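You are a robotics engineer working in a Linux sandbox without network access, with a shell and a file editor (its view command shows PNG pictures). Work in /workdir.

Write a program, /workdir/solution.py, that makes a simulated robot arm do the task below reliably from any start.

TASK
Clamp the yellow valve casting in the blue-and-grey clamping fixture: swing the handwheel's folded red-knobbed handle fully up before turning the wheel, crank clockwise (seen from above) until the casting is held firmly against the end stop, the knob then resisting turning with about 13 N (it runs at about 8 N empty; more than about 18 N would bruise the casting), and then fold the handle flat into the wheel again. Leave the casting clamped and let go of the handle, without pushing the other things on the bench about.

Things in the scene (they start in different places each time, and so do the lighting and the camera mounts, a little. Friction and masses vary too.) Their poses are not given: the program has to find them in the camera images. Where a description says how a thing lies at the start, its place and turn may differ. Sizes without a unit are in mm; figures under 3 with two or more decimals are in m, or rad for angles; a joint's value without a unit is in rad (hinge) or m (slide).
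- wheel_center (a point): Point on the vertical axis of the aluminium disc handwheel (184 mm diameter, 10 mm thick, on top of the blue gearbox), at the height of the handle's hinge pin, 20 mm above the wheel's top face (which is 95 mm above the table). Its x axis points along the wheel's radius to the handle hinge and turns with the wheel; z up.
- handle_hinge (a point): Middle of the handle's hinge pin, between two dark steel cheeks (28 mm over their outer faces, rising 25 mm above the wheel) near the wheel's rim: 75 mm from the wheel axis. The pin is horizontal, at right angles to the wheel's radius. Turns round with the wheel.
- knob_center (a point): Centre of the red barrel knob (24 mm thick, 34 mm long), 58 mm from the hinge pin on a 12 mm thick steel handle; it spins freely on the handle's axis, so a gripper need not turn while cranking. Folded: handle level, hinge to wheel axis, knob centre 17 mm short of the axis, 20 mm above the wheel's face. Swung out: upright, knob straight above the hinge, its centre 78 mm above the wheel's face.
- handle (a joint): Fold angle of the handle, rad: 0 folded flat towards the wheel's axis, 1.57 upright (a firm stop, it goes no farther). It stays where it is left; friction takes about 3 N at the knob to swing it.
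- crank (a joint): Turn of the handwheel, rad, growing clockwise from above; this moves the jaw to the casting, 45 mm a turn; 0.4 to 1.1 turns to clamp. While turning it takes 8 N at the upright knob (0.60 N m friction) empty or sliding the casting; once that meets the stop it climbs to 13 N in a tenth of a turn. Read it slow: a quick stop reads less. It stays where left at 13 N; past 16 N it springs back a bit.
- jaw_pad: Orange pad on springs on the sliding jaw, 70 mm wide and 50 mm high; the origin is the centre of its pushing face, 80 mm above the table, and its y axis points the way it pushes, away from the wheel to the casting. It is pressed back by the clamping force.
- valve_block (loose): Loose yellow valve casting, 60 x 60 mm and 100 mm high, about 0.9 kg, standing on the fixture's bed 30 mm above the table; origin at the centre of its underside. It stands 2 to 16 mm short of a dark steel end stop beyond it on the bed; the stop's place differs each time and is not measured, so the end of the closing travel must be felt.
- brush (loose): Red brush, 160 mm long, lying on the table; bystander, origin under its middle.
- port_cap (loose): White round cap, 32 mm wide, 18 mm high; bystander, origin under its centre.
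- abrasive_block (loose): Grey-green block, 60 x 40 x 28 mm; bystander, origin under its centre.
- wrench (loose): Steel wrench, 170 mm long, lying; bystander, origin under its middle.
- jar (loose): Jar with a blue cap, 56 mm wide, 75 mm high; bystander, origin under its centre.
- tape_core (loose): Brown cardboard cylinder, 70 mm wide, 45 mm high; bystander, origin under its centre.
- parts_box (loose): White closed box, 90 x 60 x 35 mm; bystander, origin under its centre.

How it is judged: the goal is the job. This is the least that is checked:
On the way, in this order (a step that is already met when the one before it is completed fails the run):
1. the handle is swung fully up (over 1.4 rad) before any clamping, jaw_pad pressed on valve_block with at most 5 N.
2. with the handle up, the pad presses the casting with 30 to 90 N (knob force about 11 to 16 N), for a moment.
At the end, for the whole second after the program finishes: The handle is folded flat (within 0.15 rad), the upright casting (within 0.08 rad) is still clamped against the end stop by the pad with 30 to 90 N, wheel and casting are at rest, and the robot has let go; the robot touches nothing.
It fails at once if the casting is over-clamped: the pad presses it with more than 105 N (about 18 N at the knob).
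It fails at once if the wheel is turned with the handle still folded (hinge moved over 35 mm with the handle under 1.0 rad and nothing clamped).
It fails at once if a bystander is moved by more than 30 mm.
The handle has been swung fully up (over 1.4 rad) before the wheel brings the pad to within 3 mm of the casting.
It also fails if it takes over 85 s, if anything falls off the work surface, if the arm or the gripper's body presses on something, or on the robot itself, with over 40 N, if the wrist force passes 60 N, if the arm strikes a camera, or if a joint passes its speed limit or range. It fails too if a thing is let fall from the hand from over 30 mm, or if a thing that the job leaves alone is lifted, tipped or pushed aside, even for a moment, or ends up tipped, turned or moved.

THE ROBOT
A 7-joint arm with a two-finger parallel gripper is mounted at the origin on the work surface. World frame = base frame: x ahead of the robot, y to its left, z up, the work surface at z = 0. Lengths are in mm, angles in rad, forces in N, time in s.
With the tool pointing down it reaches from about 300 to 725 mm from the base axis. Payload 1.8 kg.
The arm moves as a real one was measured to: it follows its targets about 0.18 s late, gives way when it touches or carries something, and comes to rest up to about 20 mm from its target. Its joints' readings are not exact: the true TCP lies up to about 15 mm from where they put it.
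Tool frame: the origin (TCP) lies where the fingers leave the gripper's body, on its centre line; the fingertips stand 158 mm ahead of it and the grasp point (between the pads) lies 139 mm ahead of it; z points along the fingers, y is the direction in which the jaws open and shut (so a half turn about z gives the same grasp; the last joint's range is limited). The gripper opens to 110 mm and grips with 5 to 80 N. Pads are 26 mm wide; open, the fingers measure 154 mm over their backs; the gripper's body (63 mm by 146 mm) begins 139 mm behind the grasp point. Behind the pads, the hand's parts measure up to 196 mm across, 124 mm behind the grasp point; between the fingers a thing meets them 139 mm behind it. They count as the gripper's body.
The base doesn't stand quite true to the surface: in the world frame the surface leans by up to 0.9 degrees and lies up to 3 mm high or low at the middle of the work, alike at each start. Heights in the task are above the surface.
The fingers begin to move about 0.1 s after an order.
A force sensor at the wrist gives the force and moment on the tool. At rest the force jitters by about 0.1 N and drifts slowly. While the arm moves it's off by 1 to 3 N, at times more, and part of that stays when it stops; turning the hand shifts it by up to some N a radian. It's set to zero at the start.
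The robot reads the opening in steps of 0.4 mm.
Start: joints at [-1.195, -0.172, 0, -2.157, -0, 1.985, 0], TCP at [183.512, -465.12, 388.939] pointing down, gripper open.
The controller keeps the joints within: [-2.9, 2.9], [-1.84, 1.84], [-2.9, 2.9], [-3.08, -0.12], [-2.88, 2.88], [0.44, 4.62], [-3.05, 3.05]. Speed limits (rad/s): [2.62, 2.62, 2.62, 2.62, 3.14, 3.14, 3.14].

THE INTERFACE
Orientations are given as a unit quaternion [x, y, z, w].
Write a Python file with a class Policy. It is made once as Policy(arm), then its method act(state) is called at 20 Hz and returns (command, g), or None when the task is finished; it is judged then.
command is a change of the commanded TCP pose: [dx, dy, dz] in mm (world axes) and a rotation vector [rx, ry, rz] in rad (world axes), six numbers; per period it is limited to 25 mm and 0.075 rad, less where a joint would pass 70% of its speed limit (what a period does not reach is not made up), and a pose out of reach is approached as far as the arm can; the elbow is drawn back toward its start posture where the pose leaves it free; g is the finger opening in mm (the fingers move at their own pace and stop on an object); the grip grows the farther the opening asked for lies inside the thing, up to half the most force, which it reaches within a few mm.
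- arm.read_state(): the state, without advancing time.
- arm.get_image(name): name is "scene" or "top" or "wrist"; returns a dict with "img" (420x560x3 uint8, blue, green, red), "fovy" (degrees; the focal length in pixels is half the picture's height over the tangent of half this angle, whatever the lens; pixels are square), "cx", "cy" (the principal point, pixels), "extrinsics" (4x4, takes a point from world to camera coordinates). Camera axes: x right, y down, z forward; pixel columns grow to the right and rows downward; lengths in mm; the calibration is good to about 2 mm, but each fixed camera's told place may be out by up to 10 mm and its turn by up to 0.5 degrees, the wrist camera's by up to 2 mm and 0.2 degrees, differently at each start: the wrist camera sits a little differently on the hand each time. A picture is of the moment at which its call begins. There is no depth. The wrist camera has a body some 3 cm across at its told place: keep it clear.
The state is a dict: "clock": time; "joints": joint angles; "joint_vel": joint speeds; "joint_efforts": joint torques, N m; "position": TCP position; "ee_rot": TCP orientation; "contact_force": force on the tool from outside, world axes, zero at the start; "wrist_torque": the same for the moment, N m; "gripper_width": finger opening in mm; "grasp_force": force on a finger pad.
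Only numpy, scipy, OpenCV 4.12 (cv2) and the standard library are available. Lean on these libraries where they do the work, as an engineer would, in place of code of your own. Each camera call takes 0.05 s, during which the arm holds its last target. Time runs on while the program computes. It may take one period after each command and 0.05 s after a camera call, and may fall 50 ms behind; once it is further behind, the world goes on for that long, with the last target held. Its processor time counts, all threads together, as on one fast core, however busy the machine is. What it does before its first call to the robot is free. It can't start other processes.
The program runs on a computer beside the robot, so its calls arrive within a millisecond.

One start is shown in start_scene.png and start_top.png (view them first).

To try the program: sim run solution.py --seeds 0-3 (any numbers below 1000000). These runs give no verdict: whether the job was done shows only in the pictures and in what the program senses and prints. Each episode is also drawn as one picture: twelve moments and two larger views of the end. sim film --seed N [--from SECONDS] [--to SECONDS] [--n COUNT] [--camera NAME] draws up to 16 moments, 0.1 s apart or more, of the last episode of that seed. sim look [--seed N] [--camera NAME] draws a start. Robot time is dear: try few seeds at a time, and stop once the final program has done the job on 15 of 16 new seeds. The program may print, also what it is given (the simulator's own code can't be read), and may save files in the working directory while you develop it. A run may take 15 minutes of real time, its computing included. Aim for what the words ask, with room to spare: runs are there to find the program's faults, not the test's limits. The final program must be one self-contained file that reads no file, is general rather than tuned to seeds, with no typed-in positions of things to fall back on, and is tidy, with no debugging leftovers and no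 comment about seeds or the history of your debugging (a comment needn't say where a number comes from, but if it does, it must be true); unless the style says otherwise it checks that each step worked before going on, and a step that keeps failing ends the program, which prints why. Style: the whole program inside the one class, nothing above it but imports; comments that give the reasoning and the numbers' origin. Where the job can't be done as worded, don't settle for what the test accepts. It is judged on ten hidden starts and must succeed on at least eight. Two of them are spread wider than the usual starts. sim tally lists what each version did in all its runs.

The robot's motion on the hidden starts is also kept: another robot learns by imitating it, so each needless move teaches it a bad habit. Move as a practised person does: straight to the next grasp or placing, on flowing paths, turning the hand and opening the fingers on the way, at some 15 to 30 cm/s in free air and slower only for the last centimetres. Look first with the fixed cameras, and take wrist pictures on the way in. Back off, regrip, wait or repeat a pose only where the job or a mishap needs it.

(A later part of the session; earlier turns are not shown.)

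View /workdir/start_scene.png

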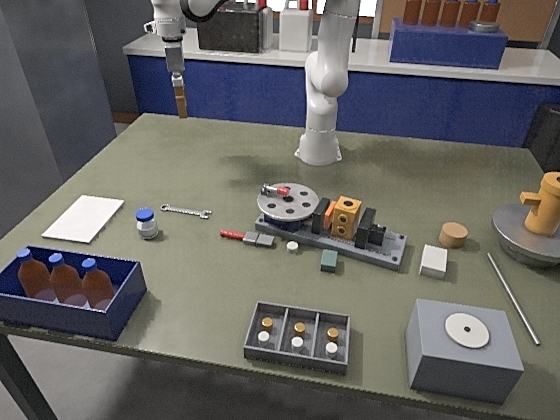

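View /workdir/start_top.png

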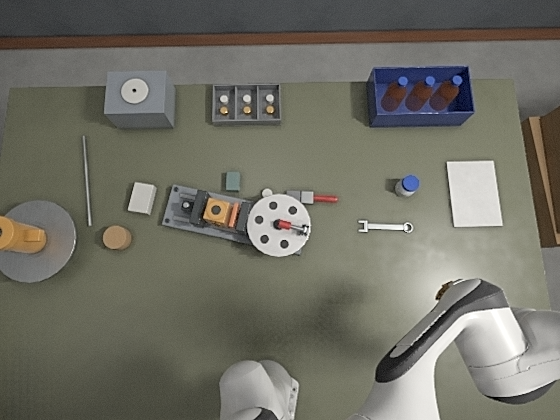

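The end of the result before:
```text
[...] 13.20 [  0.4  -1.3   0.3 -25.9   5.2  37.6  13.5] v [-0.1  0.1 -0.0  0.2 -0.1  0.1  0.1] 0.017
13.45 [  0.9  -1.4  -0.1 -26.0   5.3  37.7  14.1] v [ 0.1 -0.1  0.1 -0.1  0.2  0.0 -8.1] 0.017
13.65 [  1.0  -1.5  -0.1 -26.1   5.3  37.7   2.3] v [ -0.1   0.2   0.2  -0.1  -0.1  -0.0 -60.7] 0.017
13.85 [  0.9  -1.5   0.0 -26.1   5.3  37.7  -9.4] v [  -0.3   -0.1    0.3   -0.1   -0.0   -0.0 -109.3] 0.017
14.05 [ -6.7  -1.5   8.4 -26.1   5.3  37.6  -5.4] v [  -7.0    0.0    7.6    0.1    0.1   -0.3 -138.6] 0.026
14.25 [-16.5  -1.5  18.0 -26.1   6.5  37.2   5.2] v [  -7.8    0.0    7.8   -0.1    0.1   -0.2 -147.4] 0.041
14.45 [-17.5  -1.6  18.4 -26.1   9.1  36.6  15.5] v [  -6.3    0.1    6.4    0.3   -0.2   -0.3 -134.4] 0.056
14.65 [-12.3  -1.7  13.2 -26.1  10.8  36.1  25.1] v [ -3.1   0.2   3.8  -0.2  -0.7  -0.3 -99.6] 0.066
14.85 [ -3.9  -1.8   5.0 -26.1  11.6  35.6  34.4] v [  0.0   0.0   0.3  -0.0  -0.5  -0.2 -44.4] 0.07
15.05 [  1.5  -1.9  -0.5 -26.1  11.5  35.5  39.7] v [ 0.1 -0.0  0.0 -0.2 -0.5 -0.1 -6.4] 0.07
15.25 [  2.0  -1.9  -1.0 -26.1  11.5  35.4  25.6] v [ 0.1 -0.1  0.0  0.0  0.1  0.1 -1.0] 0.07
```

```bash
cd /workdir; cat > solution.py <<'E'
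import cv2
import numpy as np
from scipy.ndimage import map_coordinates
from scipy.optimize import least_squares
from scipy.spatial.transform import Rotation


class Policy:
    """Swing the handle up, crank until the casting is clamped, fold the handle away."""

    DT = 0.05
    UP = np.array([0.0, 0.0, 1.0])

    FACE_HEIGHT = 95.0
    PIN_HEIGHT = 20.0
    CRANK_RADIUS = 75.0
    KNOB_ARM = 58.0
    KNOB_RADIUS = 12.0
    KNOB_LENGTH = 34.0
    UPRIGHT = 1.57

    SPOT_ANGLES = np.radians([60, 120, 180, 240, 300])
    SPOT_RING = 58.4
    SPOT_RADIUS = 13.0

    PINCH = np.array([0.0, 0.0, 147.0])
    GRIP_ARM = 63.0
    OPEN, LIGHT, FIRM = 50.0, 21.9, 19.0
    HOVER = 70.0

    class Mishap(Exception):
        """A step failed in a way that a fresh grasp may mend."""

    class Abort(Exception):
        """A step failed in a way that makes going on unsafe or pointless."""

    def __init__(self, arm):
        self.arm = arm
        self.script = self.run()
        self.tare = np.zeros(3)
        self.opening = self.OPEN

    def act(self, state):
        self.state = state
        self.rot = Rotation.from_quat(state["ee_rot"])
        self.pos = np.asarray(state["position"]) + self.rot.apply(self.PINCH)
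        self.force = np.asarray(state["contact_force"]) - self.tare
        return next(self.script, None)

    # ------------------------------------------------------------------ the job

    def run(self):
        self.start_servo()
        self.fold, self.clamped, self.turned = 0.0, False, 0.0
        try:
            self.survey()
            for _ in range(3):
                try:
                    yield from self.reach()
                    yield from self.grip()
                    if not self.clamped:
                        yield from self.swing_up()
                        yield from self.crank()
                        yield from self.square_hand()
                    yield from self.fold_down()
                    problem = None
                except self.Mishap as mishap:
                    problem = str(mishap)
                yield from self.withdraw()
                if self.clamped and self.fold < 0.1:
                    print("Done: casting clamped, handle folded.")
                    return
                print("Not done yet:", problem or f"handle still {self.fold:.2f} rad up")
            print("Giving up after three grasps.")
        except self.Abort as abort:
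            print("Giving up:", abort)

    def reach(self):
        start, yaw0 = self.ref.copy(), self.yaw
        goal = self.handle_point(self.fold)
        travel = np.linalg.norm((goal - start)[:2])
        across = max(travel / 290 + 0.6, abs(self.square_yaw() - yaw0) / 1.2 + 0.6)
        drop = 0.8 + (start[2] - goal[2]) / 180
        total = max(across + 0.6, drop)
        yaw1 = self.square_yaw()
        looks, seen = [across - 0.1, total - 0.45], False
        for t in self.ticks(total):
            if looks and t >= looks[0]:
                looks.pop(0)
                seen = self.look(search=not seen and self.fold == 0) or seen
                if not looks and not seen:
                    raise self.Mishap("the wrist camera does not see the wheel")
            goal += 0.35 * (self.handle_point(self.fold) - goal)
            yaw1 += 0.35 * (self.square_yaw(yaw1) - yaw1)
            a = self.ease(t, across, 0.6)
            b = self.ease(t - (total - drop), drop, drop / 2)
            yield self.servo(start + np.array([a, a, b]) * (goal - start), yaw0 + a * (yaw1 - yaw0))
        for _ in self.ticks(2.5):
            miss = self.frame(self.angle) @ (self.pos - self.handle_point(self.fold))
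            if np.all(np.abs(miss) < [3.0, 4.0, 2.0]):
                return
            yield self.servo(self.handle_point(self.fold), yaw1)
        raise self.Mishap("the fingers do not reach the knob")

    def grip(self):
        self.opening = self.LIGHT
        idle = []
        for _ in self.ticks(1.0):
            if self.state["gripper_width"] > 30:
                idle.append(self.state["contact_force"])
            if self.state["grasp_force"] > 4 and self.state["gripper_width"] < 26:
                self.tare = np.mean(idle, axis=0)
                return
            yield self.servo(self.ref, self.yaw, free=np.zeros((3, 3)))
        raise self.Mishap("the fingers did not close on the knob")

    def check_hold(self):
        if self.state["grasp_force"] < 1.5:
            raise self.Mishap("the knob slipped out of the fingers")
        if np.linalg.norm(self.force) > 32:
            raise self.Mishap("the handle is jammed")

    def swing(self, fold, arm):
        self.check_hold()
        tangent = self.frame(self.angle)[1]
        return self.servo(self.handle_point(fold, arm), self.yaw,
                          free=np.eye(3) - np.outer(tangent, tangent))

    def swing_up(self):
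        self.free_trim = self.trim.copy()
        span = self.UPRIGHT + 0.04 - self.fold
        duration = 0.4 + span / 1.2
        for t in self.ticks(duration):
            a = self.ease(t, duration, 0.4)
            yield self.swing(self.fold + a * span, self.GRIP_ARM + 3 * a)
        for _ in self.ticks(2.0):
            if self.polar()[0] > self.CRANK_RADIUS - 2:
                self.fold = self.UPRIGHT
                return
            yield self.swing(self.UPRIGHT + 0.04, self.GRIP_ARM + 3)
        raise self.Mishap("the handle does not come upright")

    def crank(self):
        self.opening = self.FIRM
        self.angle = self.polar()[1]
        lead = self.angle
        self.trim[:2] = self.free_trim[:2]
        radius, height = self.CRANK_RADIUS + 8, self.ref[2]
        self.samples, speed, effort, target = [], 0.0, 0.0, 13.0
        for _ in self.ticks(25):
            self.check_hold()
            angle = self.polar()[1]
            self.turned += self.angle - angle
            self.angle = angle
            outward, forward, upward = self.frame(angle) @ -self.force
            effort += 0.35 * (forward - effort)
            self.samples.append((self.turned, forward))
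            if effort > target and speed < 25:
                self.clamped = True
                print(f"Clamped with {effort:.1f} N after {self.turned / (2 * np.pi):.2f} turns.")
                return
            if self.turned > 1.35 * 2 * np.pi:
                raise self.Abort("no resistance where the casting should long be clamped")
            wanted = np.clip(8 + 17 * (target - effort), 8, 90)
            speed = min(wanted, speed + 12)
            lead -= speed * self.DT / self.CRANK_RADIUS
            radius += 3.0 * self.DT * (4.0 - outward)
            height -= 3.0 * self.DT * upward
            point = self.hub + radius * self.frame(lead)[0]
            point[2] = height
            yield self.servo(point, self.yaw, free=np.zeros((3, 3)))
        raise self.Abort("the wheel does not turn")

    def square_hand(self):
        self.opening = self.LIGHT
        here, yaw0, yaw1 = self.pos.copy(), self.yaw, self.square_yaw()
        loaded = self.ref + self.trim - here
        eased = self.free_trim + 3 * self.frame(self.angle)[1]
        eased[2] = loaded[2]
        self.expected, self.expected_step = np.r_[here, self.expected[3]], np.zeros(4)
        self.ref = here
        duration = 0.4 + abs(yaw1 - yaw0) / 1.4
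        for t in self.ticks(duration):
            self.check_hold()
            self.trim = loaded + self.ease(t, 0.3, 0.1) * (eased - loaded)
            yield self.servo(here, yaw0 + self.ease(t, duration, 0.4) * (yaw1 - yaw0), free=np.zeros((3, 3)))

    def fold_down(self):
        arm = np.linalg.norm(self.pos - self.handle_point(0, 0))
        span = self.fold + 0.1
        duration = 0.4 + span / 1.2
        for t in self.ticks(duration + 1.0):
            if self.pos[2] - self.hub[2] < self.PIN_HEIGHT + 5 and self.force[2] > 14:
                break
            a = self.ease(t, duration, 0.4)
            yield self.swing(self.fold - a * span, arm + a * (self.GRIP_ARM - arm))

    def withdraw(self):
        self.opening = self.OPEN
        here = self.pos.copy()
        self.expected, self.expected_step = np.r_[here, self.expected[3]], np.zeros(4)
        self.ref = here
        self.trim = self.free_trim.copy()
        for t in self.ticks(1.15):
            yield self.servo(here + self.ease(t - 0.2, 0.7, 0.35) * self.HOVER * self.UP, self.yaw)
        if not self.look(read_fold=True):
            raise self.Abort("the wrist camera does not see the wheel")

    # ------------------------------------------------------------------ geometry

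    @staticmethod
    def frame(angle):
        """Rows: outward, clockwise and upward unit vectors at this angle of the wheel."""
        c, s = np.cos(angle), np.sin(angle)
        return np.array([[c, s, 0.0], [s, -c, 0.0], [0.0, 0.0, 1.0]])

    def handle_point(self, fold, arm=GRIP_ARM):
        return (self.hub + (self.CRANK_RADIUS - arm * np.cos(fold)) * self.frame(self.angle)[0]
                + (self.PIN_HEIGHT + arm * np.sin(fold)) * self.UP)

    def polar(self):
        out, clockwise, _ = self.frame(self.angle) @ (self.pos - self.hub)
        return np.hypot(out, clockwise), self.angle - np.arctan2(clockwise, out)

    def square_yaw(self, near=None):
        near = self.yaw if near is None else near
        yaw = near + (self.angle - near + np.pi / 2) % np.pi - np.pi / 2
        last_joint = np.arctan2(self.hub[1], self.hub[0]) - yaw
        return yaw + np.pi * np.sign(last_joint) if abs(last_joint) > 2.6 else yaw

    # ------------------------------------------------------------------ motion

    def ticks(self, duration):
        return self.DT * np.arange(1, np.ceil(duration / self.DT) + 1)

    @staticmethod
    def ease(t, duration, ramp):
        t = np.clip(t, 0, duration)
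        covered = t - ramp / 2 + (max(ramp - t, 0) ** 2 - max(t - duration + ramp, 0) ** 2) / (2 * ramp)
        return covered / (duration - ramp)

    @staticmethod
    def pointing_down(yaw):
        return Rotation.from_euler("xz", [np.pi, yaw])

    def start_servo(self):
        self.ref = self.pos.copy()
        x_axis = self.rot.apply([1, 0, 0])
        self.yaw = np.arctan2(x_axis[1], x_axis[0])
        self.sent_pos, self.sent_rot = np.array(self.state["position"]), self.pointing_down(self.yaw)
        self.expected, self.expected_step = np.r_[self.ref, self.yaw], np.zeros(4)
        self.trim, self.free_trim, self.tilt_trim = np.zeros(3), np.zeros(3), np.zeros(3)

    def predict(self):
        self.expected_step += 0.1 * (np.r_[self.ref, self.yaw] - self.expected) - 0.37 * self.expected_step
        self.expected = self.expected + self.expected_step

    def servo(self, point, yaw, free=np.eye(3)):
        error = free @ (self.expected[:3] - self.pos)
        tilt = (self.pointing_down(self.expected[3]) * self.rot.inv()).as_rotvec()
        self.trim = self.trim + 2.5 * self.DT * error
        self.tilt_trim = self.tilt_trim + 2.5 * self.DT * tilt
        self.predict()
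        self.ref, self.yaw = point, yaw
        rot = Rotation.from_rotvec(self.tilt_trim + 0.5 * tilt) * self.pointing_down(yaw)
        pos = point + self.trim + 0.5 * error - rot.apply(self.PINCH)
        move, turn = pos - self.sent_pos, (rot * self.sent_rot.inv()).as_rotvec()
        move *= 24.0 / max(np.linalg.norm(move), 24.0)
        turn *= 0.074 / max(np.linalg.norm(turn), 0.074)
        self.sent_pos = self.sent_pos + move
        self.sent_rot = Rotation.from_rotvec(turn) * self.sent_rot
        return np.r_[move, turn], self.opening

    # ------------------------------------------------------------------ vision

    def picture(self, name):
        shot = self.arm.get_image(name)
        self.predict()
        focal = shot["img"].shape[0] / 2 / np.tan(np.radians(shot["fovy"]) / 2)
        lens = np.array([[focal, 0, shot["cx"]], [0, focal, shot["cy"]], [0, 0, 1]])
        return shot["img"], lens @ np.asarray(shot["extrinsics"])[:3]

    @staticmethod
    def project(camera, xy, z):
        points = np.stack(np.broadcast_arrays(xy.real, xy.imag, z, 1.0))
        image = np.tensordot(camera, points, 1)
        return image[:2] / image[2]

    @staticmethod
    def unproject(camera, pixels, z):
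        plane = np.column_stack([camera[:, :2], camera[:, 2] * z + camera[:, 3]])
        x, y, w = np.linalg.solve(plane, np.vstack([pixels, np.ones(pixels.shape[1])]))
        return (x + 1j * y) / w

    @staticmethod
    def red_mask(img):
        hue, saturation, value = cv2.split(cv2.cvtColor(img, cv2.COLOR_BGR2HSV))
        return (((hue < 6) | (hue > 170)) & (saturation > 80) & (value > 45)).astype(np.uint8)

    def search_wheel(self, img, camera):
        _, _, stats, centres = cv2.connectedComponentsWithStats(self.red_mask(img))
        blobs = centres[1:][stats[1:, cv2.CC_STAT_AREA] >= 20]
        knobs = self.unproject(camera, blobs.T, self.FACE_HEIGHT + self.PIN_HEIGHT)
        shade = np.log(10 + cv2.GaussianBlur(img.max(axis=2).astype(np.float32), (0, 0), 1.2))
        angles = np.radians(np.arange(-180, 180, 2.0))
        ring = np.r_[self.SPOT_ANGLES, np.radians(np.arange(30, 360, 60))]
        best, pose = 0.25, None
        for knob in knobs[(abs(knobs) > 250) & (abs(knobs) < 850)]:
            hubs = knob - (self.CRANK_RADIUS - self.KNOB_ARM) * np.exp(1j * angles)
            points = hubs[:, None] + self.SPOT_RING * np.exp(1j * (angles[:, None] + ring))
            seen = map_coordinates(shade, self.project(camera, points, self.FACE_HEIGHT)[::-1],
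                                   order=1, mode="nearest")
            contrast = seen[:, 5:].mean(axis=1) - seen[:, :5].mean(axis=1)
            i = contrast.argmax()
            if contrast[i] > best:
                best, pose = contrast[i], np.array([hubs[i].real, hubs[i].imag, self.FACE_HEIGHT, angles[i]])
        return pose

    def fit_wheel(self, img, camera, pose):
        grey = cv2.cvtColor(img, cv2.COLOR_BGR2GRAY).astype(np.float32)
        spot = np.repeat(self.SPOT_ANGLES, 24)
        rays = np.tile(np.exp(2j * np.pi * np.arange(24) / 24), 5)[:, None] * np.arange(3, 22, 0.25)

        def centres(p):
            return p[0] + 1j * p[1] + self.SPOT_RING * np.exp(1j * (p[3] + spot))

        for _ in range(2):
            pixels = self.project(camera, centres(pose)[:, None] + rays, pose[2])
            profile = map_coordinates(grey, pixels[::-1], order=1, mode="nearest")
            rise = profile[:, 4:] - profile[:, :-4]
            sharp = rise.max(axis=1) > 20
            if sharp.sum() < 40:
                return None
            edges = pixels[:, np.arange(len(spot)), rise.argmax(axis=1) + 2]
            fit = least_squares(
                lambda p: (abs(self.unproject(camera, edges, p[2]) - centres(p)) - self.SPOT_RADIUS)[sharp],
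                pose, loss="cauchy", f_scale=0.5, x_scale=[1, 1, 4, 0.02], max_nfev=25)
            pose = fit.x
        self.inliers = np.sum(np.abs(fit.fun) < 0.7)
        return pose if self.inliers >= 40 and abs(pose[2] - self.FACE_HEIGHT) < 25 else None

    def fit_fold(self, img, camera):
        red = self.red_mask(img)
        rim = self.KNOB_RADIUS * np.exp(2j * np.pi * np.arange(20) / 20)
        outward, clockwise, _ = self.frame(self.angle)
        folds, overlaps = np.arange(0, self.UPRIGHT + 0.02, 0.02), []
        for fold in folds:
            across = np.sin(fold) * outward + np.cos(fold) * self.UP
            circle = np.outer(rim.real, across) + np.outer(rim.imag, clockwise)
            points = np.vstack([self.handle_point(fold, self.KNOB_ARM + end * self.KNOB_LENGTH) + circle
                                for end in (-0.5, 0.5)])
            pixels = self.project(camera, points[:, 0] + 1j * points[:, 1], points[:, 2]).T
            shape = np.zeros_like(red)
            cv2.fillConvexPoly(shape, cv2.convexHull(np.int32(pixels * 16)), 1, shift=4)
            overlaps.append(2 * cv2.countNonZero(shape & red) - cv2.countNonZero(shape))
        self.overlaps = overlaps
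        return folds[np.argmax(overlaps)]

    def survey(self):
        for name in ("top", "scene"):
            pose = self.search_wheel(*self.picture(name))
            if pose is not None:
                self.hub, self.angle = pose[:3], pose[3]
                return
        raise self.Abort("neither fixed camera shows the handwheel with its folded handle")

    def look(self, search=False, read_fold=False):
        img, camera = self.picture("wrist")
        pose = self.search_wheel(img, camera) if search else np.r_[self.hub, self.angle]
        pose = None if pose is None else self.fit_wheel(img, camera, pose)
        if pose is None or np.linalg.norm(pose[:3] - self.hub) > 60:
            return False
        self.hub, self.angle = pose[:3], pose[3]
        if read_fold:
            self.fold = self.fit_fold(img, camera)
        return True
E
cat > devtail.py <<'E'


import pickle, time, os
_P=Policy
class Policy(_P):
    def __init__(s,arm):
        s.log=[];s.pics=[];s.t0=time.time()
        class A:
            def get_image(_,n):
                c=arm.get_image(n);c['t']=s.state['clock'];c['name']=n;s.pics.append(c);return c
        super().__init__(A())
    def look(s,**k):
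        t=time.process_time();r=super().look(**k)
        print('look %.2f'%s.state['clock'],r,k,s.hub.round(1),round(np.degrees(s.angle),1),getattr(s,'inliers',0),'fold %.2f'%s.fold,'%.0f ms'%(1000*(time.process_time()-t)));s.pics[-1]['pose']=np.r_[s.hub,s.angle];return r
    def act(s,st):
        r=super().act(st)
        g=s.script.gi_yieldfrom
        if hasattr(s,'hub'):s.log.append(dict(st,tag=g.__name__[:6] if g else 'end',pos=s.pos,f=s.force,exp=s.expected[:3].copy(),I=s.trim.copy(),J=s.tilt_trim.copy(),rexp=s.pointing_down(s.expected[3]).as_quat(),c=s.hub[0]+1j*s.hub[1],z=s.hub[2],th=s.angle,turned=s.turned,ref=s.ref.copy(),cmd=s.sent_pos.copy()))
        if r is None:
            s.arm.get_image('scene');s.arm.get_image('top')
            f='data/r_%d_%d.pkl'%(time.time()*1000,os.getpid());pickle.dump((s.log,s.pics),open(f,'wb'));print(f)
        return r
E
cat > go.sh <<'E'
cat solution.py devtail.py > dev.py
sim run dev.py --seeds $1 > last.log; python3 - <<'P'
import re,os
seed=None
for l in open('last.log'):
    m=re.match(r'seed (\d+):',l)
    if m:seed=m[1]
    m=re.search(r'data/r_.*pkl',l)
    if m:os.rename(m[0],f'data/r{seed}.pkl')
    else:print(l,end='')
P
E
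bash go.sh 1; python3 p2.py 2 1.5 data/r1.pkl
```

```text
seed 1: ran (17.7 s)
  peaks (forces smoothed over 0.04 s; joint_speed as a share of its limit): {'wrist_N': 14.26, 'joint_speed': 0.46}
  printed:
    look 2.35 True {'search': True} [ 579.4 -125.5   97.8] -33.3 107 fold 0.00 40 ms
    look 2.65 True {'search': False} [ 579.4 -124.6   98.1] -33.3 90 fold 0.00 18 ms
    Clamped with 13.0 N after 0.76 turns.
    look 16.25 True {'read_fold': True} [ 576.3 -128.1   98.3] -308.2 85 fold 0.00 50 ms
    Done: casting clamped, handle folded.
seed 1 drawn, picture: /workdir/pics/film_11_1.png
1 run
 1.55 reach r237.6 a-103.1 h141.3 e [17.5  8.5 -0.8] I [ 0.7 -2.5  0.2] F [-1.7  1.4 -0.1] re [ 0.6  0.6 -1.0] J [ 1.1 -0.4 -1.0] 49.9 0.0
 1.65 reach r208.2 a-102.9 h142.0 e [17.0  8.0 -0.0] I [ 0.0 -4.5  0.3] F [-2.0  2.3 -0.5] re [ 0.8  0.5 -1.0] J [ 1.0 -0.6 -1.0] 49.9 0.0
 1.75 reach r178.3 a-101.9 h143.0 e [ 15.8   5.9   1.4] I [-0.3 -6.0  0.0] F [-1.5  1.0 -0.4] re [ 0.8  0.1 -1.0] J [ 0.8 -0.6 -1.0] 49.9 0.0
 1.85 reach r148.0 a-100.7 h142.8 e [ 14.3   4.0   2.7] I [-0.3 -6.9 -0.4] F [-2.5  0.1  2.9] re [ 0.7 -0.4 -1.1] J [ 0.6 -0.5 -1.0] 49.9 0.0
 1.95 reach r118.9 a -99.4 h140.2 e [ 14.0   3.3   3.2] I [ 0.0 -7.5 -0.7] F [-3.1 -0.4 -0.1] re [ 0.5 -0.7 -1.1] J [ 0.4 -0.3 -0.9] 49.9 0.0
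 2.05 reach r 91.7 a -98.0 h134.9 e [ 14.3   3.7   3.3] I [ 0.1 -8.1 -0.9] F [-2.0  0.2  0.5] re [ 0.2 -0.4 -1.1] J [ 0.4 -0.2 -0.9] 49.9 0.0
 2.15 reach r 65.8 a -96.5 h127.4 e [ 13.2   4.9   3.5] I [-0.0 -8.8 -0.8] F [-4.0  0.9 -0.1] re [-0.1 -0.1 -0.9] J [ 0.4 -0.1 -0.9] 49.9 0.0
 2.25 reach r 42.4 a -92.1 h118.0 e [-5.6 10.1  4.1] I [ 9.6  0.9 -0.5] F [ 1.0 -4.5 -0.3] re [ 0.0 -0.2 -0.8] J [ 0.1  0.4 -0.8] 49.9 0.0
 2.35 reach r 21.1 a-151.4 h103.6 e [-5.3 13.5 11.2] I [10.4 -0.0 -1.0] F [ 0.1 -3.6  0.9] re [ 0.1 -0.1 -1.0] J [ 0.0  0.5 -0.7] 49.9 0.0
 2.50 reach r 14.3 a 150.4 h 83.1 e [-3.8  2.7  3.0] I [10.6 -0.1 -0.3] F [-0.4 -4.0 -0.5] re [ 0.3 -0.3 -0.4] J [-0.0  0.5 -0.7] 49.9 0.0
 2.60 reach r 12.3 a 123.9 h 70.8 e [-4.6  0.2  3.2] I [11.0 -0.2  0.5] F [-1.1 -3.9 -0.0] re [ 0.2 -0.4 -0.1] J [-0.1  0.6 -0.7] 49.9 0.0
 2.75 reach r  7.4 a  31.5 h 54.4 e [-0.5  1.7  3.7] I [11.2 -0.7  0.2] F [ 0.8 -2.0  0.7] re [ 0.1 -0.2 -0.8] J [-0.1  0.7 -0.6] 49.9 0.0
 2.85 reach r 12.0 a  -1.3 h 44.8 e [ 1.7  3.0  3.1] I [10.5 -1.7  0.5] F [ 1.1 -1.7 -0.0] re [ 0.1 -0.2 -1.2] J [-0.1  0.8 -0.3] 49.9 0.0
 2.95 reach r 14.4 a  -3.4 h 36.4 e [ 2.3  1.7  2.4] I [ 9.7 -2.5  0.8] F [-0.1 -0.9 -0.2] re [ 0.1 -0.3 -1.3] J [-0.1  0.8 -0.0] 49.9 0.0
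 3.05 reach r 15.0 a   7.8 h 30.2 e [ 2.1 -2.2  2.5] I [ 9.1 -2.3  1.0] F [ 0.6 -1.7 -0.8] re [ 0.1 -0.3 -0.9] J [-0.2  0.9  0.3] 49.9 0.0
 3.15 reach r 15.9 a  19.4 h 26.0 e [ 2.3 -5.8  3.0] I [ 8.5 -1.1  0.9] F [ 0.1 -3.1  0.0] re [ 0.1 -0.3 -0.6] J [-0.2  1.0  0.4] 49.9 0.0
 3.25 reach r 16.5 a  20.9 h 23.2 e [ 3.0 -6.4  3.0] I [ 7.9  0.5  0.5] F [ 0.2 -3.4 -0.6] re [ 0.1 -0.2 -0.3] J [-0.2  1.0  0.5] 49.9 0.0
 3.35 reach r 16.4 a  11.8 h 21.1 e [ 3.8 -3.7  2.1] I [ 7.0  1.6 -0.0] F [-0.4 -1.9 -0.2] re [-0.1 -0.1 -0.2] J [-0.2  1.1  0.6] 49.9 0.0
 3.45 reach r 16.7 a  -0.6 h 19.4 e [ 4.7  0.0  0.5] I [ 5.9  1.9 -0.2] F [-0.0 -2.3  0.3] re [-0.2 -0.1 -0.2] J [-0.2  1.1  0.6] 49.9 0.0
 3.55 reach r 17.3 a  -8.1 h 18.0 e [ 5.1  2.4 -1.2] I [ 4.7  1.4 -0.1] F [ 0.2 -2.5 -0.6] re [-0.3 -0.0 -0.1] J [-0.1  1.1  0.7] 49.9 0.0
 3.65 reach r 17.0 a  -8.3 h 17.1 e [ 4.9  2.5 -2.5] I [ 3.4  0.8  0.4] F [ 0.2 -2.3 -0.6] re [-0.5  0.0 -0.1] J [ 0.0  1.1  0.7] 49.9 0.0
 3.75 reach r 16.3 a  -3.3 h 16.8 e [ 4.3  1.0 -3.1] I [ 2.3  0.4  1.1] F [ 0.4 -3.0 -0.3] re [-0.5  0.0  0.1] J [ 0.2  1.1  0.7] 49.9 0.0
 3.85 reach r 15.6 a   3.5 h 16.8 e [ 3.6 -0.9 -3.2] I [ 1.4  0.5  1.9] F [-0.1 -3.0 -0.6] re [-0.5  0.0  0.2] J [ 0.3  1.1  0.6] 49.9 0.0
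 3.95 reach r 15.1 a   6.7 h 17.4 e [ 3.0 -1.7 -2.7] I [ 0.6  1.0  2.6] F [-0.2 -2.5 -0.5] re [-0.4  0.0  0.1] J [ 0.4  1.1  0.6] 49.9 0.0
 4.05 grip  r 14.8 a   3.6 h 18.3 e [ 2.7 -0.9 -1.8] I [ 0.2  1.1  2.9] F [-0.2 -2.8 -0.1] re [-0.3  0.0  0.1] J [ 0.5  1.1  0.6] 49.9 0.0
 4.15 grip  r 14.6 a  -2.8 h 19.2 e [ 2.6  0.7 -0.8] I [ 0.2  1.1  2.9] F [ 0.1 -2.3  0.0] re [-0.3  0.0  0.0] J [ 0.5  1.1  0.5] 49.9 0.0
 4.25 grip  r 14.8 a  -6.7 h 19.7 e [ 2.7  1.7 -0.4] I [ 0.2  1.1  2.9] F [ 0.1 -2.1 -0.2] re [-0.2  0.1 -0.0] J [ 0.6  1.0  0.5] 28.7 0.0
 4.35 grip  r 14.9 a  -5.6 h 19.6 e [ 2.8  1.5 -0.4] I [ 0.2  1.1  2.9] F [-0.3 -2.0  0.5] re [-0.2  0.1 -0.0] J [ 0.6  1.0  0.5] 22.7 3.7
 4.45 swing_ r 14.9 a  -5.9 h 19.6 e [ 2.8  1.5 -0.4] I [-0.5  1.1  3.0] F [-0.3  0.4  0.4] re [-0.2  0.1  0.0] J [ 0.7  1.0  0.5] 22.3 6.8
 4.55 swing_ r 14.8 a  -5.9 h 19.6 e [ 2.8  1.5 -0.8] I [-1.2  1.1  3.1] F [ 0.4  0.2 -0.1] re [-0.2  0.1  0.0] J [ 0.7  1.0  0.5] 21.9 7.1
 4.65 swing_ r 14.8 a  -5.9 h 19.8 e [ 2.7  1.5 -1.9] I [-1.9  1.1  3.4] F [ 1.0  0.3 -1.5] re [-0.1  0.1  0.0] J [ 0.8  1.0  0.5] 21.9 7.1
 4.75 swing_ r 14.8 a  -5.8 h 20.0 e [ 2.6  1.5 -4.5] I [-2.5  1.1  4.0] F [ 1.3 -0.1 -3.3] re [-0.1  0.1  0.0] J [ 0.8  0.9  0.5] 21.9 7.1
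 4.85 swing_ r 15.1 a  -5.3 h 21.1 e [ 2.4  1.4 -8.1] I [-3.2  1.1  5.2] F [-0.3  0.6 -3.5] re [-0.0  0.2 -0.0] J [ 0.8  0.9  0.5] 21.9 7.1
 4.95 swing_ r 15.3 a  -5.4 h 23.9 e [  1.5   1.4 -11.4] I [-3.8  1.1  7.1] F [-0.0  1.1 -5.0] re [ 0.1  0.3 -0.0] J [ 0.8  0.8  0.5] 21.9 7.1
 5.05 swing_ r 15.8 a  -5.9 h 29.2 e [ -0.0   1.6 -13.1] I [-4.1  1.1  9.4] F [ 0.4  0.4 -5.4] re [ 0.1  0.5 -0.0] J [ 0.8  0.7  0.5] 21.9 7.2
 5.15 swing_ r 17.5 a  -6.1 h 38.1 e [ -1.2   1.9 -11.5] I [-4.3  1.1 11.5] F [ 1.7 -0.1 -5.3] re [ 0.2  0.7 -0.0] J [ 0.7  0.5  0.5] 21.9 7.4
 5.25 swing_ r 21.1 a  -5.9 h 48.9 e [-1.4  2.2 -7.7] I [-4.4  1.1 12.8] F [ 1.8 -0.8 -7.1] re [ 0.1  0.8 -0.0] J [ 0.7  0.3  0.6] 21.9 7.6
 5.35 swing_ r 25.9 a  -5.6 h 59.1 e [-1.3  2.5 -4.1] I [-4.6  1.1 13.2] F [ 4.0 -0.1 -7.5] re [ 0.1  0.9 -0.1] J [ 0.7  0.1  0.6] 21.9 7.6
 5.45 swing_ r 30.6 a  -5.2 h 67.0 e [-1.9  2.8 -2.0] I [-4.9  1.1 13.1] F [ 3.9 -1.3 -8.5] re [ 0.2  1.1 -0.1] J [ 0.6 -0.1  0.6] 21.9 7.2
 5.55 swing_ r 34.1 a  -5.0 h 71.4 e [-4.5  3.0 -2.5] I [-4.7  1.1 13.0] F [ 3.2 -1.5 -8.1] re [ 0.2  0.8 -0.1] J [ 0.6 -0.4  0.6] 21.9 6.8
 5.65 swing_ r 37.0 a  -4.8 h 74.0 e [-8.2  3.1 -4.1] I [-3.7  1.1 13.4] F [ 1.1 -1.3 -8.2] re [ 0.1  0.2 -0.0] J [ 0.5 -0.4  0.6] 21.9 6.6
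 5.75 swing_ r 40.9 a  -4.5 h 77.0 e [-11.4   3.2  -4.5] I [-1.9  1.1 14.1] F [-0.7 -1.7 -6.9] re [-0.1 -0.4  0.0] J [ 0.6 -0.4  0.6] 21.9 6.3
 5.85 swing_ r 47.4 a  -4.1 h 81.3 e [-12.2   3.4  -2.6] I [  0.2   1.1  14.6] F [-1.2 -0.6 -6.0] re [-0.1 -0.6  0.0] J [ 0.6 -0.2  0.6] 21.9 5.9
 5.95 swing_ r 55.9 a  -3.6 h 85.6 e [-10.5   3.5   0.1] I [  2.1   1.1  14.6] F [-2.0 -0.4 -5.4] re [-0.1 -0.5 -0.0] J [ 0.6 -0.1  0.6] 21.9 5.5
 6.05 swing_ r 63.6 a  -3.3 h 88.2 e [-8.2  4.1  1.9] I [  3.7   0.9  14.1] F [-1.3 -0.2 -3.1] re [-0.0 -0.4 -0.0] J [ 0.6 -0.0  0.6] 21.9 5.3
 6.15 swing_ r 69.3 a  -3.0 h 89.3 e [-6.6  4.0  2.8] I [  5.0   0.9  13.4] F [-2.4 -0.3 -2.5] re [ 0.0 -0.4 -0.0] J [ 0.6  0.0  0.6] 21.9 5.2
 6.25 crank r 73.1 a   0.0 h 89.7 e [-4.8  3.9  3.3] I [  0.3   1.1  13.0] F [-2.9 -0.0 -1.1] re [ 0.0 -0.3 -0.0] J [ 0.6  0.1  0.6] 21.9 5.1
 6.35 crank r 75.4 a   0.0 h 89.8 e [-4.7  2.6  3.7] I [  0.3   1.1  13.0] F [-2.9  0.2 -1.4] re [-0.0 -0.3 -0.0] J [ 0.6  0.2  0.6] 21.9 5.1
 6.45 crank r 75.7 a   0.0 h 89.8 e [-6.2  0.1  4.1] I [  0.3   1.1  13.0] F [-3.5 -1.1 -1.4] re [ 0.1 -0.3  0.0] J [ 0.6  0.3  0.6] 20.4 40.0
 6.55 crank r 75.8 a   0.0 h 89.8 e [-7.3 -4.0  4.4] I [  0.3   1.1  13.0] F [-3.7 -2.8 -1.0] re [ 0.3 -0.4  0.1] J [ 0.5  0.4  0.6] 20.4 40.0
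 6.65 crank r 75.9 a   0.0 h 89.8 e [-7.2 -9.9  4.8] I [  0.3   1.1  13.0] F [-3.5 -4.7 -1.2] re [ 0.6 -0.5  0.1] J [ 0.4  0.5  0.6] 20.4 40.0
 6.75 crank r 76.0 a   0.0 h 89.7 e [ -6.0 -17.6   5.2] I [  0.3   1.1  13.0] F [-3.5 -7.1 -0.6] re [ 0.8 -0.6  0.2] J [ 0.2  0.6  0.6] 20.4 40.0
 6.85 crank r 76.0 a   0.0 h 89.6 e [ -4.0 -25.4   5.5] I [  0.3   1.1  13.0] F [-2.3 -9.1 -1.2] re [ 1.0 -0.7  0.2] J [-0.0  0.8  0.5] 20.4 40.0
 6.95 crank r 76.1 a   0.0 h 89.6 e [ -2.4 -30.5   5.9] I [  0.4   1.1  13.0] F [-2.4 -8.5 -0.9] re [ 0.9 -0.5  0.2] J [-0.2  0.9  0.5] 20.4 40.0
 7.05 crank r 76.4 a   0.0 h 89.5 e [ -1.6 -33.3   6.3] I [  0.5   1.1  13.0] F [-0.9 -9.0 -2.2] re [ 0.8 -0.2  0.1] J [-0.3  1.0  0.4] 20.4 40.0
 7.15 crank r 76.6 a  -0.0 h 89.5 e [ -1.6 -34.6   6.6] I [  0.6   1.0  13.0] F [-1.9 -9.0 -2.2] re [ 0.7  0.1  0.0] J [-0.4  1.1  0.4] 20.4 40.0
 7.25 crank r 76.9 a  -0.0 h 89.4 e [ -2.2 -34.8   7.0] I [  0.7   0.9  13.0] F [-0.8 -8.1 -2.7] re [ 0.7  0.2 -0.0] J [-0.4  1.1  0.4] 20.4 40.0
 7.35 crank r 77.2 a   0.0 h 89.2 e [ -2.9 -34.6   7.5] I [  0.8   0.8  13.0] F [-0.9 -7.4 -2.0] re [ 0.6  0.2 -0.1] J [-0.5  1.1  0.4] 20.4 40.0
 7.45 crank r 77.4 a  -0.0 h 89.1 e [ -3.6 -34.8   8.1] I [  0.9   0.7  13.0] F [-1.1 -8.6 -1.5] re [ 0.6  0.3 -0.1] J [-0.5  1.0  0.5] 20.4 40.0
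 7.55 crank r 77.5 a  -0.0 h 88.9 e [ -4.2 -35.4   8.6] I [  1.0   0.6  13.0] F [-0.3 -8.0 -2.3] re [ 0.6  0.3 -0.1] J [-0.5  1.0  0.5] 20.4 40.0
 7.65 crank r 77.6 a   0.0 h 88.8 e [ -5.0 -35.8   9.2] I [  1.0   0.5  13.0] F [ 0.1 -8.3 -2.3] re [ 0.7  0.3 -0.1] J [-0.6  1.0  0.5] 20.4 40.0
 7.75 crank r 77.6 a   0.0 h 88.7 e [ -6.1 -35.9   9.7] I [  1.1   0.4  13.0] F [ 0.5 -8.4 -1.6] re [ 0.6  0.3 -0.2] J [-0.6  1.0  0.6] 20.4 40.0
 7.85 crank r 77.6 a   0.0 h 88.5 e [ -7.4 -35.6  10.2] I [  1.1   0.2  13.0] F [-1.0 -7.8 -2.6] re [ 0.6  0.2 -0.2] J [-0.6  1.0  0.6] 20.4 40.0
 7.95 crank r 77.7 a   0.0 h 88.4 e [ -8.9 -34.9  10.7] I [  1.2   0.1  13.0] F [-1.2 -9.4 -1.8] re [ 0.5  0.3 -0.2] J [-0.6  1.0  0.7] 20.4 40.0
 8.05 crank r 78.4 a   0.0 h 88.3 e [ -9.7 -34.1  11.2] I [ 1.2 -0.1 13.0] F [-2.5 -7.4 -3.0] re [ 0.4  0.2 -0.2] J [-0.6  1.0  0.7] 20.4 40.0
 8.15 crank r 78.6 a   0.0 h 88.2 e [-10.7 -33.4  11.7] I [ 1.1 -0.2 13.0] F [-2.6 -9.0 -2.3] re [ 0.4  0.2  0.0] J [-0.5  1.1  0.7] 20.4 40.0
 8.25 crank r 78.3 a   0.0 h 88.1 e [-12.0 -32.5  12.3] I [ 1.1 -0.4 13.0] F [-2.3 -7.5 -2.2] re [ 0.4  0.2  0.4] J [-0.5  1.1  0.6] 20.4 40.0
 8.35 crank r 78.0 a  -0.0 h 88.0 e [-13.2 -31.6  12.9] I [ 1.0 -0.5 13.0] F [-2.6 -7.9 -2.0] re [ 0.4  0.2  0.9] J [-0.5  1.1  0.5] 20.4 40.0
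 8.45 crank r 77.6 a  -0.0 h 88.0 e [-14.3 -30.6  13.5] I [ 1.0 -0.6 13.0] F [-3.7 -8.6 -2.0] re [ 0.4  0.2  1.0] J [-0.4  1.1  0.2] 20.4 40.0
 8.55 crank r 77.2 a  -0.0 h 88.0 e [-15.4 -29.3  14.1] I [ 0.9 -0.8 13.0] F [-3.4 -7.8 -1.5] re [ 0.4  0.2  0.8] J [-0.4  1.1 -0.0] 20.4 40.0
 8.65 crank r 76.7 a  -0.0 h 88.0 e [-16.5 -27.9  14.7] I [ 0.8 -0.9 13.0] F [-3.6 -8.2 -1.1] re [ 0.4  0.2  0.5] J [-0.3  1.1 -0.2] 20.4 40.0
 8.75 crank r 76.3 a  -0.0 h 88.0 e [-17.4 -26.8  15.2] I [ 0.6 -1.0 13.0] F [-4.7 -8.4 -0.8] re [ 0.5  0.2  0.4] J [-0.3  1.1 -0.3] 20.4 40.0
 8.85 crank r 75.9 a  -0.0 h 88.1 e [-18.1 -25.9  15.7] I [ 0.5 -1.0 13.0] F [-4.9 -8.9 -0.2] re [ 0.5  0.2  0.3] J [-0.3  1.0 -0.3] 20.4 40.0
 8.95 crank r 75.4 a  -0.0 h 88.2 e [-18.8 -25.1  16.0] I [ 0.4 -1.1 13.0] F [-3.9 -8.1  0.1] re [ 0.6  0.2  0.3] J [-0.3  1.0 -0.4] 20.4 40.0
 9.05 crank r 74.9 a   0.0 h 88.2 e [-19.2 -24.9  16.3] I [ 0.2 -1.1 13.0] F [-4.8 -8.1  1.4] re [ 0.7  0.1  0.2] J [-0.3  1.0 -0.5] 20.4 40.0
 9.15 crank r 75.0 a   0.0 h 88.3 e [-18.9 -25.3  16.3] I [ 0.1 -1.2 13.0] F [-7.0 -8.3  2.2] re [ 0.7 -0.0  0.1] J [-0.4  1.1 -0.5] 20.4 40.0
 9.25 crank r 74.9 a  -0.0 h 88.5 e [-18.3 -26.2  16.3] I [-0.0 -1.2 13.0] F [-8.9 -7.8 -0.4] re [ 0.6 -0.3  0.1] J [-0.4  1.2 -0.5] 20.4 40.0
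 9.35 crank r 74.6 a   0.0 h 88.6 e [-17.3 -27.9  16.1] I [-0.1 -1.2 13.0] F [-7.4 -8.8 -0.1] re [ 0.6 -0.5  0.0] J [-0.5  1.3 -0.5] 20.4 40.0
 9.45 crank r 74.1 a   0.0 h 88.7 e [-16.4 -29.2  16.1] I [-0.2 -1.1 13.0] F [-4.2 -8.2  1.8] re [ 0.5 -0.6  0.0] J [-0.5  1.5 -0.5] 20.4 40.0
 9.55 crank r 73.8 a   0.0 h 88.8 e [-15.6 -29.8  15.9] I [-0.3 -1.1 13.0] F [-4.6 -7.8  2.6] re [ 0.4 -0.4  0.0] J [-0.4  1.7 -0.5] 20.4 40.0
 9.65 crank r 73.5 a  -0.0 h 88.9 e [-15.1 -30.5  15.6] I [-0.5 -1.1 13.0] F [-4.9 -8.5  2.7] re [ 0.5 -0.1  0.0] J [-0.3  1.8 -0.6] 20.4 40.0
 9.75 crank r 73.2 a  -0.0 h 89.0 e [-14.9 -31.0  15.1] I [-0.6 -1.0 13.0] F [-3.8 -8.4  3.6] re [ 0.7  0.2  0.1] J [-0.3  1.8 -0.6] 20.4 40.0
 9.85 crank r 73.0 a   0.0 h 89.2 e [-15.0 -31.1  14.4] I [-0.7 -0.9 13.0] F [-4.0 -8.3  3.4] re [ 0.9  0.4  0.1] J [-0.3  1.7 -0.6] 20.4 40.0
 9.95 crank r 72.8 a   0.0 h 89.3 e [-15.3 -30.8  13.5] I [-0.8 -0.8 13.0] F [-3.9 -8.1  2.3] re [ 1.0  0.4  0.1] J [-0.3  1.6 -0.6] 20.4 40.0
10.05 crank r 72.7 a  -0.0 h 89.4 e [-15.5 -30.6  12.7] I [-0.9 -0.7 13.0] F [-4.0 -7.0  3.4] re [ 1.0  0.4  0.1] J [-0.4  1.6 -0.7] 20.4 40.0
10.15 crank r 72.6 a  -0.0 h 89.6 e [-15.5 -30.8  11.9] I [-1.0 -0.6 13.0] F [-4.2 -7.9  3.3] re [ 1.1  0.4  0.1] J [-0.5  1.5 -0.7] 20.4 40.0
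10.25 crank r 72.6 a  -0.0 h 89.7 e [-15.4 -31.2  11.1] I [-1.0 -0.5 13.0] F [-3.9 -7.9  2.7] re [ 1.1  0.5  0.1] J [-0.6  1.4 -0.7] 20.4 40.0
10.35 crank r 72.6 a  -0.0 h 89.8 e [-15.4 -31.3  10.3] I [-1.1 -0.4 13.0] F [-4.3 -7.6  2.3] re [ 1.2  0.5  0.2] J [-0.7  1.4 -0.8] 20.4 40.0
10.45 crank r 72.5 a  -0.0 h 89.9 e [-15.4 -31.3   9.7] I [-1.1 -0.3 13.0] F [-3.5 -8.0  3.0] re [ 1.2  0.4  0.1] J [-0.9  1.4 -0.8] 20.4 40.0
10.55 crank r 72.6 a   0.0 h 90.1 e [-15.4 -31.3   9.0] I [-1.2 -0.1 13.0] F [-4.1 -8.3  1.7] re [ 1.2  0.4 -0.0] J [-1.0  1.4 -0.8] 20.4 40.0
10.65 crank r 72.6 a   0.0 h 90.1 e [-14.9 -33.1   8.5] I [-1.2  0.0 13.0] F [-3.1 -9.6  2.0] re [ 1.4  0.3 -0.2] J [-1.2  1.4 -0.8] 20.4 40.0
10.75 crank r 72.6 a   0.0 h 90.2 e [-14.0 -35.8   7.9] I [-1.2  0.1 13.0] F [ -2.6 -10.9   1.9] re [ 1.6  0.1 -0.4] J [-1.4  1.5 -0.7] 20.4 40.0
10.85 crank r 72.7 a  -0.0 h 90.3 e [-13.4 -37.8   7.4] I [-1.1  0.2 13.0] F [ -2.4 -12.5   3.2] re [ 1.6  0.0 -0.7] J [-1.7  1.6 -0.5] 20.4 40.0
10.95 crank r 72.8 a  -0.0 h 90.3 e [-13.2 -39.2   6.8] I [-1.1  0.3 13.0] F [ -2.8 -12.6   3.3] re [ 1.5 -0.1 -0.8] J [-2.0  1.7 -0.3] 20.4 40.0
11.05 crank r 72.9 a   0.0 h 90.4 e [-12.9 -40.7   6.0] I [-1.1  0.3 13.0] F [ -3.6 -13.4   2.9] re [ 1.5 -0.1 -0.7] J [-2.3  1.8 -0.1] 20.4 40.0
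11.15 square r 73.0 a  -0.0 h 90.4 e [ 0.0  0.0  0.0] I [  9.4  41.4   9.0] F [ -3.3 -13.3   1.8] re [ 1.4 -0.1 -0.5] J [-2.6  1.9  0.0] 20.4 40.0
11.25 square r 73.0 a  -0.4 h 90.4 e [ 0.0  0.5  0.0] I [  4.7  23.6   9.0] F [ -3.4 -13.6   1.7] re [ 1.4 -0.1 -0.5] J [-2.9  2.0  0.1] 20.4 40.0
11.35 square r 73.2 a  -0.5 h 90.4 e [ 0.2  0.6 -0.0] I [-0.3  5.9  9.0] F [-2.6 -8.8 -0.4] re [ 1.3 -0.1 -0.9] J [-3.2  2.0  0.2] 21.9 6.0
11.45 square r 73.6 a  -0.8 h 90.1 e [ 0.6  1.0 -0.3] I [-1.1  3.4  9.0] F [-3.4 -5.4  2.4] re [ 0.9  0.2 -1.4] J [-3.5  2.0  0.3] 21.9 5.6
11.55 square r 73.5 a  -0.0 h 90.6 e [ 0.6  0.1  0.2] I [-1.1  3.4  9.0] F [-1.6 -2.5 -1.0] re [-0.2  0.6 -1.9] J [-3.5  1.8  0.2] 21.9 5.3
11.65 square r 73.7 a   0.4 h 90.9 e [ 0.7 -0.5  0.4] I [-1.1  3.4  9.0] F [-0.3 -0.8 -3.0] re [-1.2  1.0 -2.4] J [-3.3  1.6  0.0] 21.9 5.3
11.75 square r 73.9 a   0.6 h 90.9 e [ 0.9 -0.8  0.5] I [-1.1  3.4  9.0] F [ 1.7 -0.0 -2.9] re [-1.4  1.1 -2.9] J [-3.0  1.3 -0.2] 21.9 5.3
11.85 square r 74.2 a   0.8 h 90.9 e [ 1.2 -1.0  0.5] I [-1.1  3.4  9.0] F [ 1.4 -0.9 -2.1] re [-1.3  1.1 -3.7] J [-2.6  1.0 -0.3] 21.9 5.2
11.95 square r 74.5 a   1.0 h 90.9 e [ 1.6 -1.2  0.5] I [-1.2  3.4  9.0] F [ 2.4 -0.2 -2.4] re [-1.3  1.1 -4.4] J [-2.3  0.8 -0.3] 21.9 5.2
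12.05 square r 74.9 a   1.1 h 90.9 e [ 1.9 -1.4  0.5] I [-1.2  3.3  9.0] F [ 2.7 -0.9 -2.9] re [-1.4  1.0 -4.8] J [-1.9  0.5 -0.2] 21.9 5.1
12.15 square r 75.1 a   1.4 h 90.9 e [ 2.2 -1.8  0.5] I [-1.2  3.3  9.0] F [ 2.8 -2.0 -3.5] re [-1.3  1.0 -4.8] J [-1.6  0.3 -0.0] 21.9 5.1
12.25 square r 75.3 a   1.6 h 90.9 e [ 2.4 -2.1  0.5] I [-1.2  3.3  9.0] F [ 3.0 -3.0 -2.8] re [-1.1  0.9 -4.6] J [-1.3  0.0  0.1] 21.9 5.1
12.35 square r 75.5 a   1.8 h 90.8 e [ 2.5 -2.3  0.4] I [-1.2  3.3  9.0] F [ 3.1 -2.7 -3.3] re [-0.8  0.7 -4.1] J [-1.1 -0.1  0.3] 21.9 5.2
12.45 square r 75.5 a   2.0 h 90.8 e [ 2.6 -2.6  0.3] I [-1.2  3.3  9.0] F [ 3.0 -3.9 -2.2] re [-0.5  0.5 -3.6] J [-0.9 -0.3  0.4] 21.9 5.3
12.55 square r 75.6 a   2.2 h 90.7 e [ 2.7 -2.8  0.3] I [-1.2  3.3  9.0] F [ 3.0 -4.1 -1.7] re [-0.4  0.3 -3.1] J [-0.8 -0.3  0.6] 21.9 5.4
12.65 fold_d r 75.6 a   2.3 h 90.7 e [ 2.5 -2.9  0.3] I [-1.9  3.3  9.0] F [ 2.8 -4.8 -2.0] re [-0.3  0.2 -2.4] J [-0.7 -0.4  1.0] 21.9 5.4
12.75 fold_d r 75.6 a   2.3 h 90.7 e [ 2.3 -3.0  0.2] I [-2.4  3.3  8.9] F [ 2.3 -5.0 -2.2] re [-0.3  0.2 -1.7] J [-0.7 -0.5  1.3] 21.9 5.4
12.85 fold_d r 75.5 a   2.4 h 90.7 e [ 3.1 -3.0  0.2] I [-3.0  3.2  8.9] F [ 3.2 -4.9 -2.4] re [-0.3  0.2 -0.8] J [-0.6 -0.5  1.6] 21.9 5.4
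12.95 fold_d r 75.3 a   2.3 h 90.7 e [ 5.5 -2.8  0.6] I [-3.8  3.2  8.8] F [ 4.3 -5.6 -2.0] re [-0.2  0.2  0.1] J [-0.5 -0.6  1.6] 21.9 5.5
13.05 fold_d r 73.7 a   2.1 h 90.5 e [ 8.8 -2.4  1.4] I [-5.2  3.2  8.6] F [ 4.5 -7.3 -0.2] re [-0.2  0.1  0.7] J [-0.5 -0.6  1.5] 21.9 5.7
13.15 fold_d r 69.4 a   1.8 h 89.9 e [11.1 -1.8  2.7] I [-7.0  3.2  8.3] F [ 5.1 -9.6  2.4] re [ 0.1 -0.1  1.0] J [-0.5 -0.6  1.3] 21.9 6.4
13.25 fold_d r 62.4 a   1.7 h 88.7 e [11.6 -1.5  4.3] I [-8.9  3.1  7.7] F [ 6.7 -8.6  2.3] re [ 0.3 -0.4  0.9] J [-0.6 -0.5  1.1] 21.9 6.3
13.35 fold_d r 51.8 a   1.7 h 85.9 e [ 8.5 -1.5  5.4] I [-10.2   3.4   6.8] F [ 5.4 -6.7  0.3] re [ 0.6 -0.7  0.7] J [-0.7 -0.3  0.9] 21.9 5.9
13.45 fold_d r 40.8 a   1.3 h 80.8 e [ 4.6 -0.9  5.1] I [-10.7   3.4   6.1] F [ 3.6 -7.4  1.7] re [ 0.7 -0.8  0.4] J [-0.9 -0.1  0.8] 21.9 6.2
13.55 fold_d r 31.9 a   0.9 h 74.7 e [ 2.1 -0.5  4.5] I [-10.6   3.4   5.7] F [ 4.2 -7.8  2.1] re [ 0.7 -0.6  0.3] J [-1.1  0.0  0.7] 21.9 6.5
13.65 fold_d r 25.4 a   0.8 h 68.6 e [ 1.1 -0.4  4.6] I [-10.2   3.4   5.3] F [ 4.1 -6.8  1.8] re [ 0.4 -0.5  0.2] J [-1.2  0.2  0.7] 21.9 7.2
13.75 fold_d r 21.0 a   0.8 h 63.2 e [ 1.2 -0.3  5.9] I [-9.9  3.4  4.8] F [ 3.8 -6.3  3.1] re [ 0.1 -0.4  0.2] J [-1.3  0.3  0.6] 21.9 8.2
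13.85 fold_d r 17.3 a   0.8 h 57.6 e [ 1.1 -0.2  7.5] I [-9.8  3.4  3.9] F [ 3.8 -6.7  2.6] re [-0.1 -0.3  0.2] J [-1.2  0.4  0.6] 21.9 9.0
13.95 fold_d r 14.0 a   0.6 h 51.2 e [ 0.4 -0.1  8.5] I [-9.6  3.4  2.8] F [ 3.6 -6.7  3.0] re [-0.2 -0.3  0.2] J [-1.2  0.4  0.5] 22.3 9.5
14.05 fold_d r 11.3 a   0.8 h 44.4 e [-0.5 -0.1  9.3] I [-9.3  3.4  1.4] F [ 3.5 -5.1  3.6] re [-0.4 -0.1  0.2] J [-1.1  0.5  0.5] 22.3 9.8
14.15 fold_d r  9.5 a   1.0 h 37.6 e [-1.6 -0.2  9.8] I [-8.9  3.4 -0.1] F [ 4.0 -4.6  3.5] re [-0.6 -0.0  0.2] J [-1.0  0.5  0.4] 22.3 9.9
14.25 fold_d r  8.5 a   0.9 h 30.6 e [-2.5 -0.1  9.1] I [-8.3  3.4 -1.7] F [ 2.8 -4.5  4.2] re [-0.6  0.0  0.1] J [-0.8  0.5  0.4] 22.3 10.1
14.35 fold_d r  8.1 a   0.6 h 24.0 e [-3.2 -0.1  7.2] I [-7.6  3.4 -3.0] F [ 2.8 -4.8  3.4] re [-0.5 -0.1  0.1] J [-0.7  0.5  0.4] 22.3 10.2
14.45 fold_d r  8.1 a  -0.1 h 21.4 e [-3.7  0.0  7.4] I [-6.8  3.4 -4.4] F [ 1.8 -7.0  9.9] re [-0.4 -0.1  0.1] J [-0.6  0.5  0.3] 22.3 10.5
14.55 fold_d r  8.1 a  -0.2 h 21.4 e [-4.0  0.0  8.7] I [-5.8  3.4 -6.4] F [ 1.9 -6.6  9.4] re [-0.4 -0.1  0.1] J [-0.5  0.5  0.3] 22.3 10.5
14.65 fold_d r  8.1 a  -0.1 h 21.4 e [-4.2  0.0  8.8] I [-4.8  3.4 -8.5] F [ 1.5 -6.5  9.3] re [-0.4 -0.1  0.1] J [-0.4  0.5  0.3] 22.3 10.5
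14.75 fold_d r  8.2 a   0.2 h 21.3 e [-4.2 -0.0  8.5] I [ -3.7   3.4 -10.7] F [ 1.3 -6.3 10.7] re [-0.4 -0.1  0.1] J [-0.3  0.6  0.3] 22.3 10.5
14.85 fold_d r  8.2 a   0.5 h 21.2 e [-4.2 -0.1  8.0] I [ -2.7   3.4 -12.8] F [ 1.0 -6.5 12.0] re [-0.3 -0.1  0.1] J [-0.2  0.6  0.3] 22.3 10.5
14.95 fold_d r  8.2 a   0.7 h 21.2 e [-4.2 -0.1  7.6] I [ -1.6   3.4 -14.8] F [ 0.6 -6.4 13.0] re [-0.3 -0.1  0.1] J [-0.1  0.6  0.2] 22.3 10.5
15.05 fold_d r  8.2 a   0.9 h 21.1 e [-4.1 -0.1  7.4] I [ -0.6   3.4 -16.6] F [ 0.3 -6.5 13.9] re [-0.3 -0.1  0.1] J [-0.1  0.6  0.2] 22.3 10.5
15.15 withdr r  8.3 a   1.0 h 20.8 e [ 0.0 -0.0 -0.2] I [-1.1  0.4  2.9] F [-0.1 -6.1 13.6] re [-0.3 -0.1  0.0] J [ 0.0  0.6  0.2] 22.3 10.6
15.25 withdr r  8.3 a   0.0 h 20.7 e [ 0.0  0.1 -0.3] I [-1.1  0.3  3.0] F [ 1.6 -5.3 -0.6] re [-0.3 -0.0 -0.0] J [ 0.1  0.6  0.2] 31.4 0.0
15.35 withdr r  7.5 a  -2.8 h 20.5 e [-0.8  0.5 -0.6] I [-1.0  0.3  3.1] F [ 2.0 -3.7  0.5] re [-0.2  0.0 -0.2] J [ 0.2  0.6  0.3] 47.6 0.0
15.45 withdr r  6.6 a  -7.8 h 20.5 e [-1.6  1.0 -1.7] I [-0.6  0.0  3.3] F [ 1.8 -3.8  0.2] re [-0.2  0.1 -0.3] J [ 0.2  0.6  0.3] 49.9 0.0
15.55 withdr r  6.8 a -12.6 h 21.1 e [-1.6  1.6 -5.1] I [-0.2 -0.3  3.9] F [ 1.9 -4.4 -0.4] re [-0.3  0.1 -0.2] J [ 0.3  0.6  0.4] 49.9 0.0
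15.65 withdr r  7.5 a -16.6 h 24.8 e [ -1.1   2.3 -10.0] I [ 0.1 -0.9  5.0] F [ 1.7 -4.5 -1.3] re [-0.2  0.0 -0.2] J [ 0.3  0.6  0.4] 49.9 0.0
15.75 withdr r  7.9 a -17.9 h 34.8 e [ -0.7   2.6 -13.2] I [ 0.3 -1.5  6.5] F [ 2.6 -4.7 -2.4] re [ 0.1 -0.1 -0.2] J [ 0.3  0.6  0.5] 49.9 0.0
15.85 withdr r  8.8 a -19.7 h 52.1 e [  0.1   3.1 -11.1] I [ 0.3 -2.2  7.6] F [ 1.7 -4.1 -0.1] re [ 0.2 -0.2 -0.2] J [ 0.3  0.6  0.5] 49.9 0.0
15.95 withdr r  9.9 a -21.0 h 72.5 e [ 1.0  3.7 -4.7] I [ 0.1 -3.1  7.5] F [ 2.0 -3.2  1.2] re [-0.1  0.0 -0.1] J [ 0.3  0.7  0.6] 49.9 0.0
16.05 withdr r 10.1 a -17.6 h 88.8 e [ 1.4  3.2  1.7] I [-0.2 -4.0  6.2] F [ 1.6 -4.1  1.2] re [-0.5  0.2 -0.1] J [ 0.4  0.6  0.6] 49.9 0.0
16.15 withdr r  9.1 a  -8.9 h 96.5 e [ 0.8  1.6  4.3] I [-0.4 -4.5  4.5] F [ 1.6 -4.6  1.5] re [-0.6  0.3 -0.1] J [ 0.5  0.5  0.6] 49.9 0.0
16.25 end   r 13.1 a  -3.7 h 96.6 e [ 0.2  0.4  2.9] I [-0.3 -4.6  3.9] F [ 2.2 -4.5  0.2] re [-0.5  0.2 -0.0] J [ 0.6  0.5  0.6] 49.9 0.0
```

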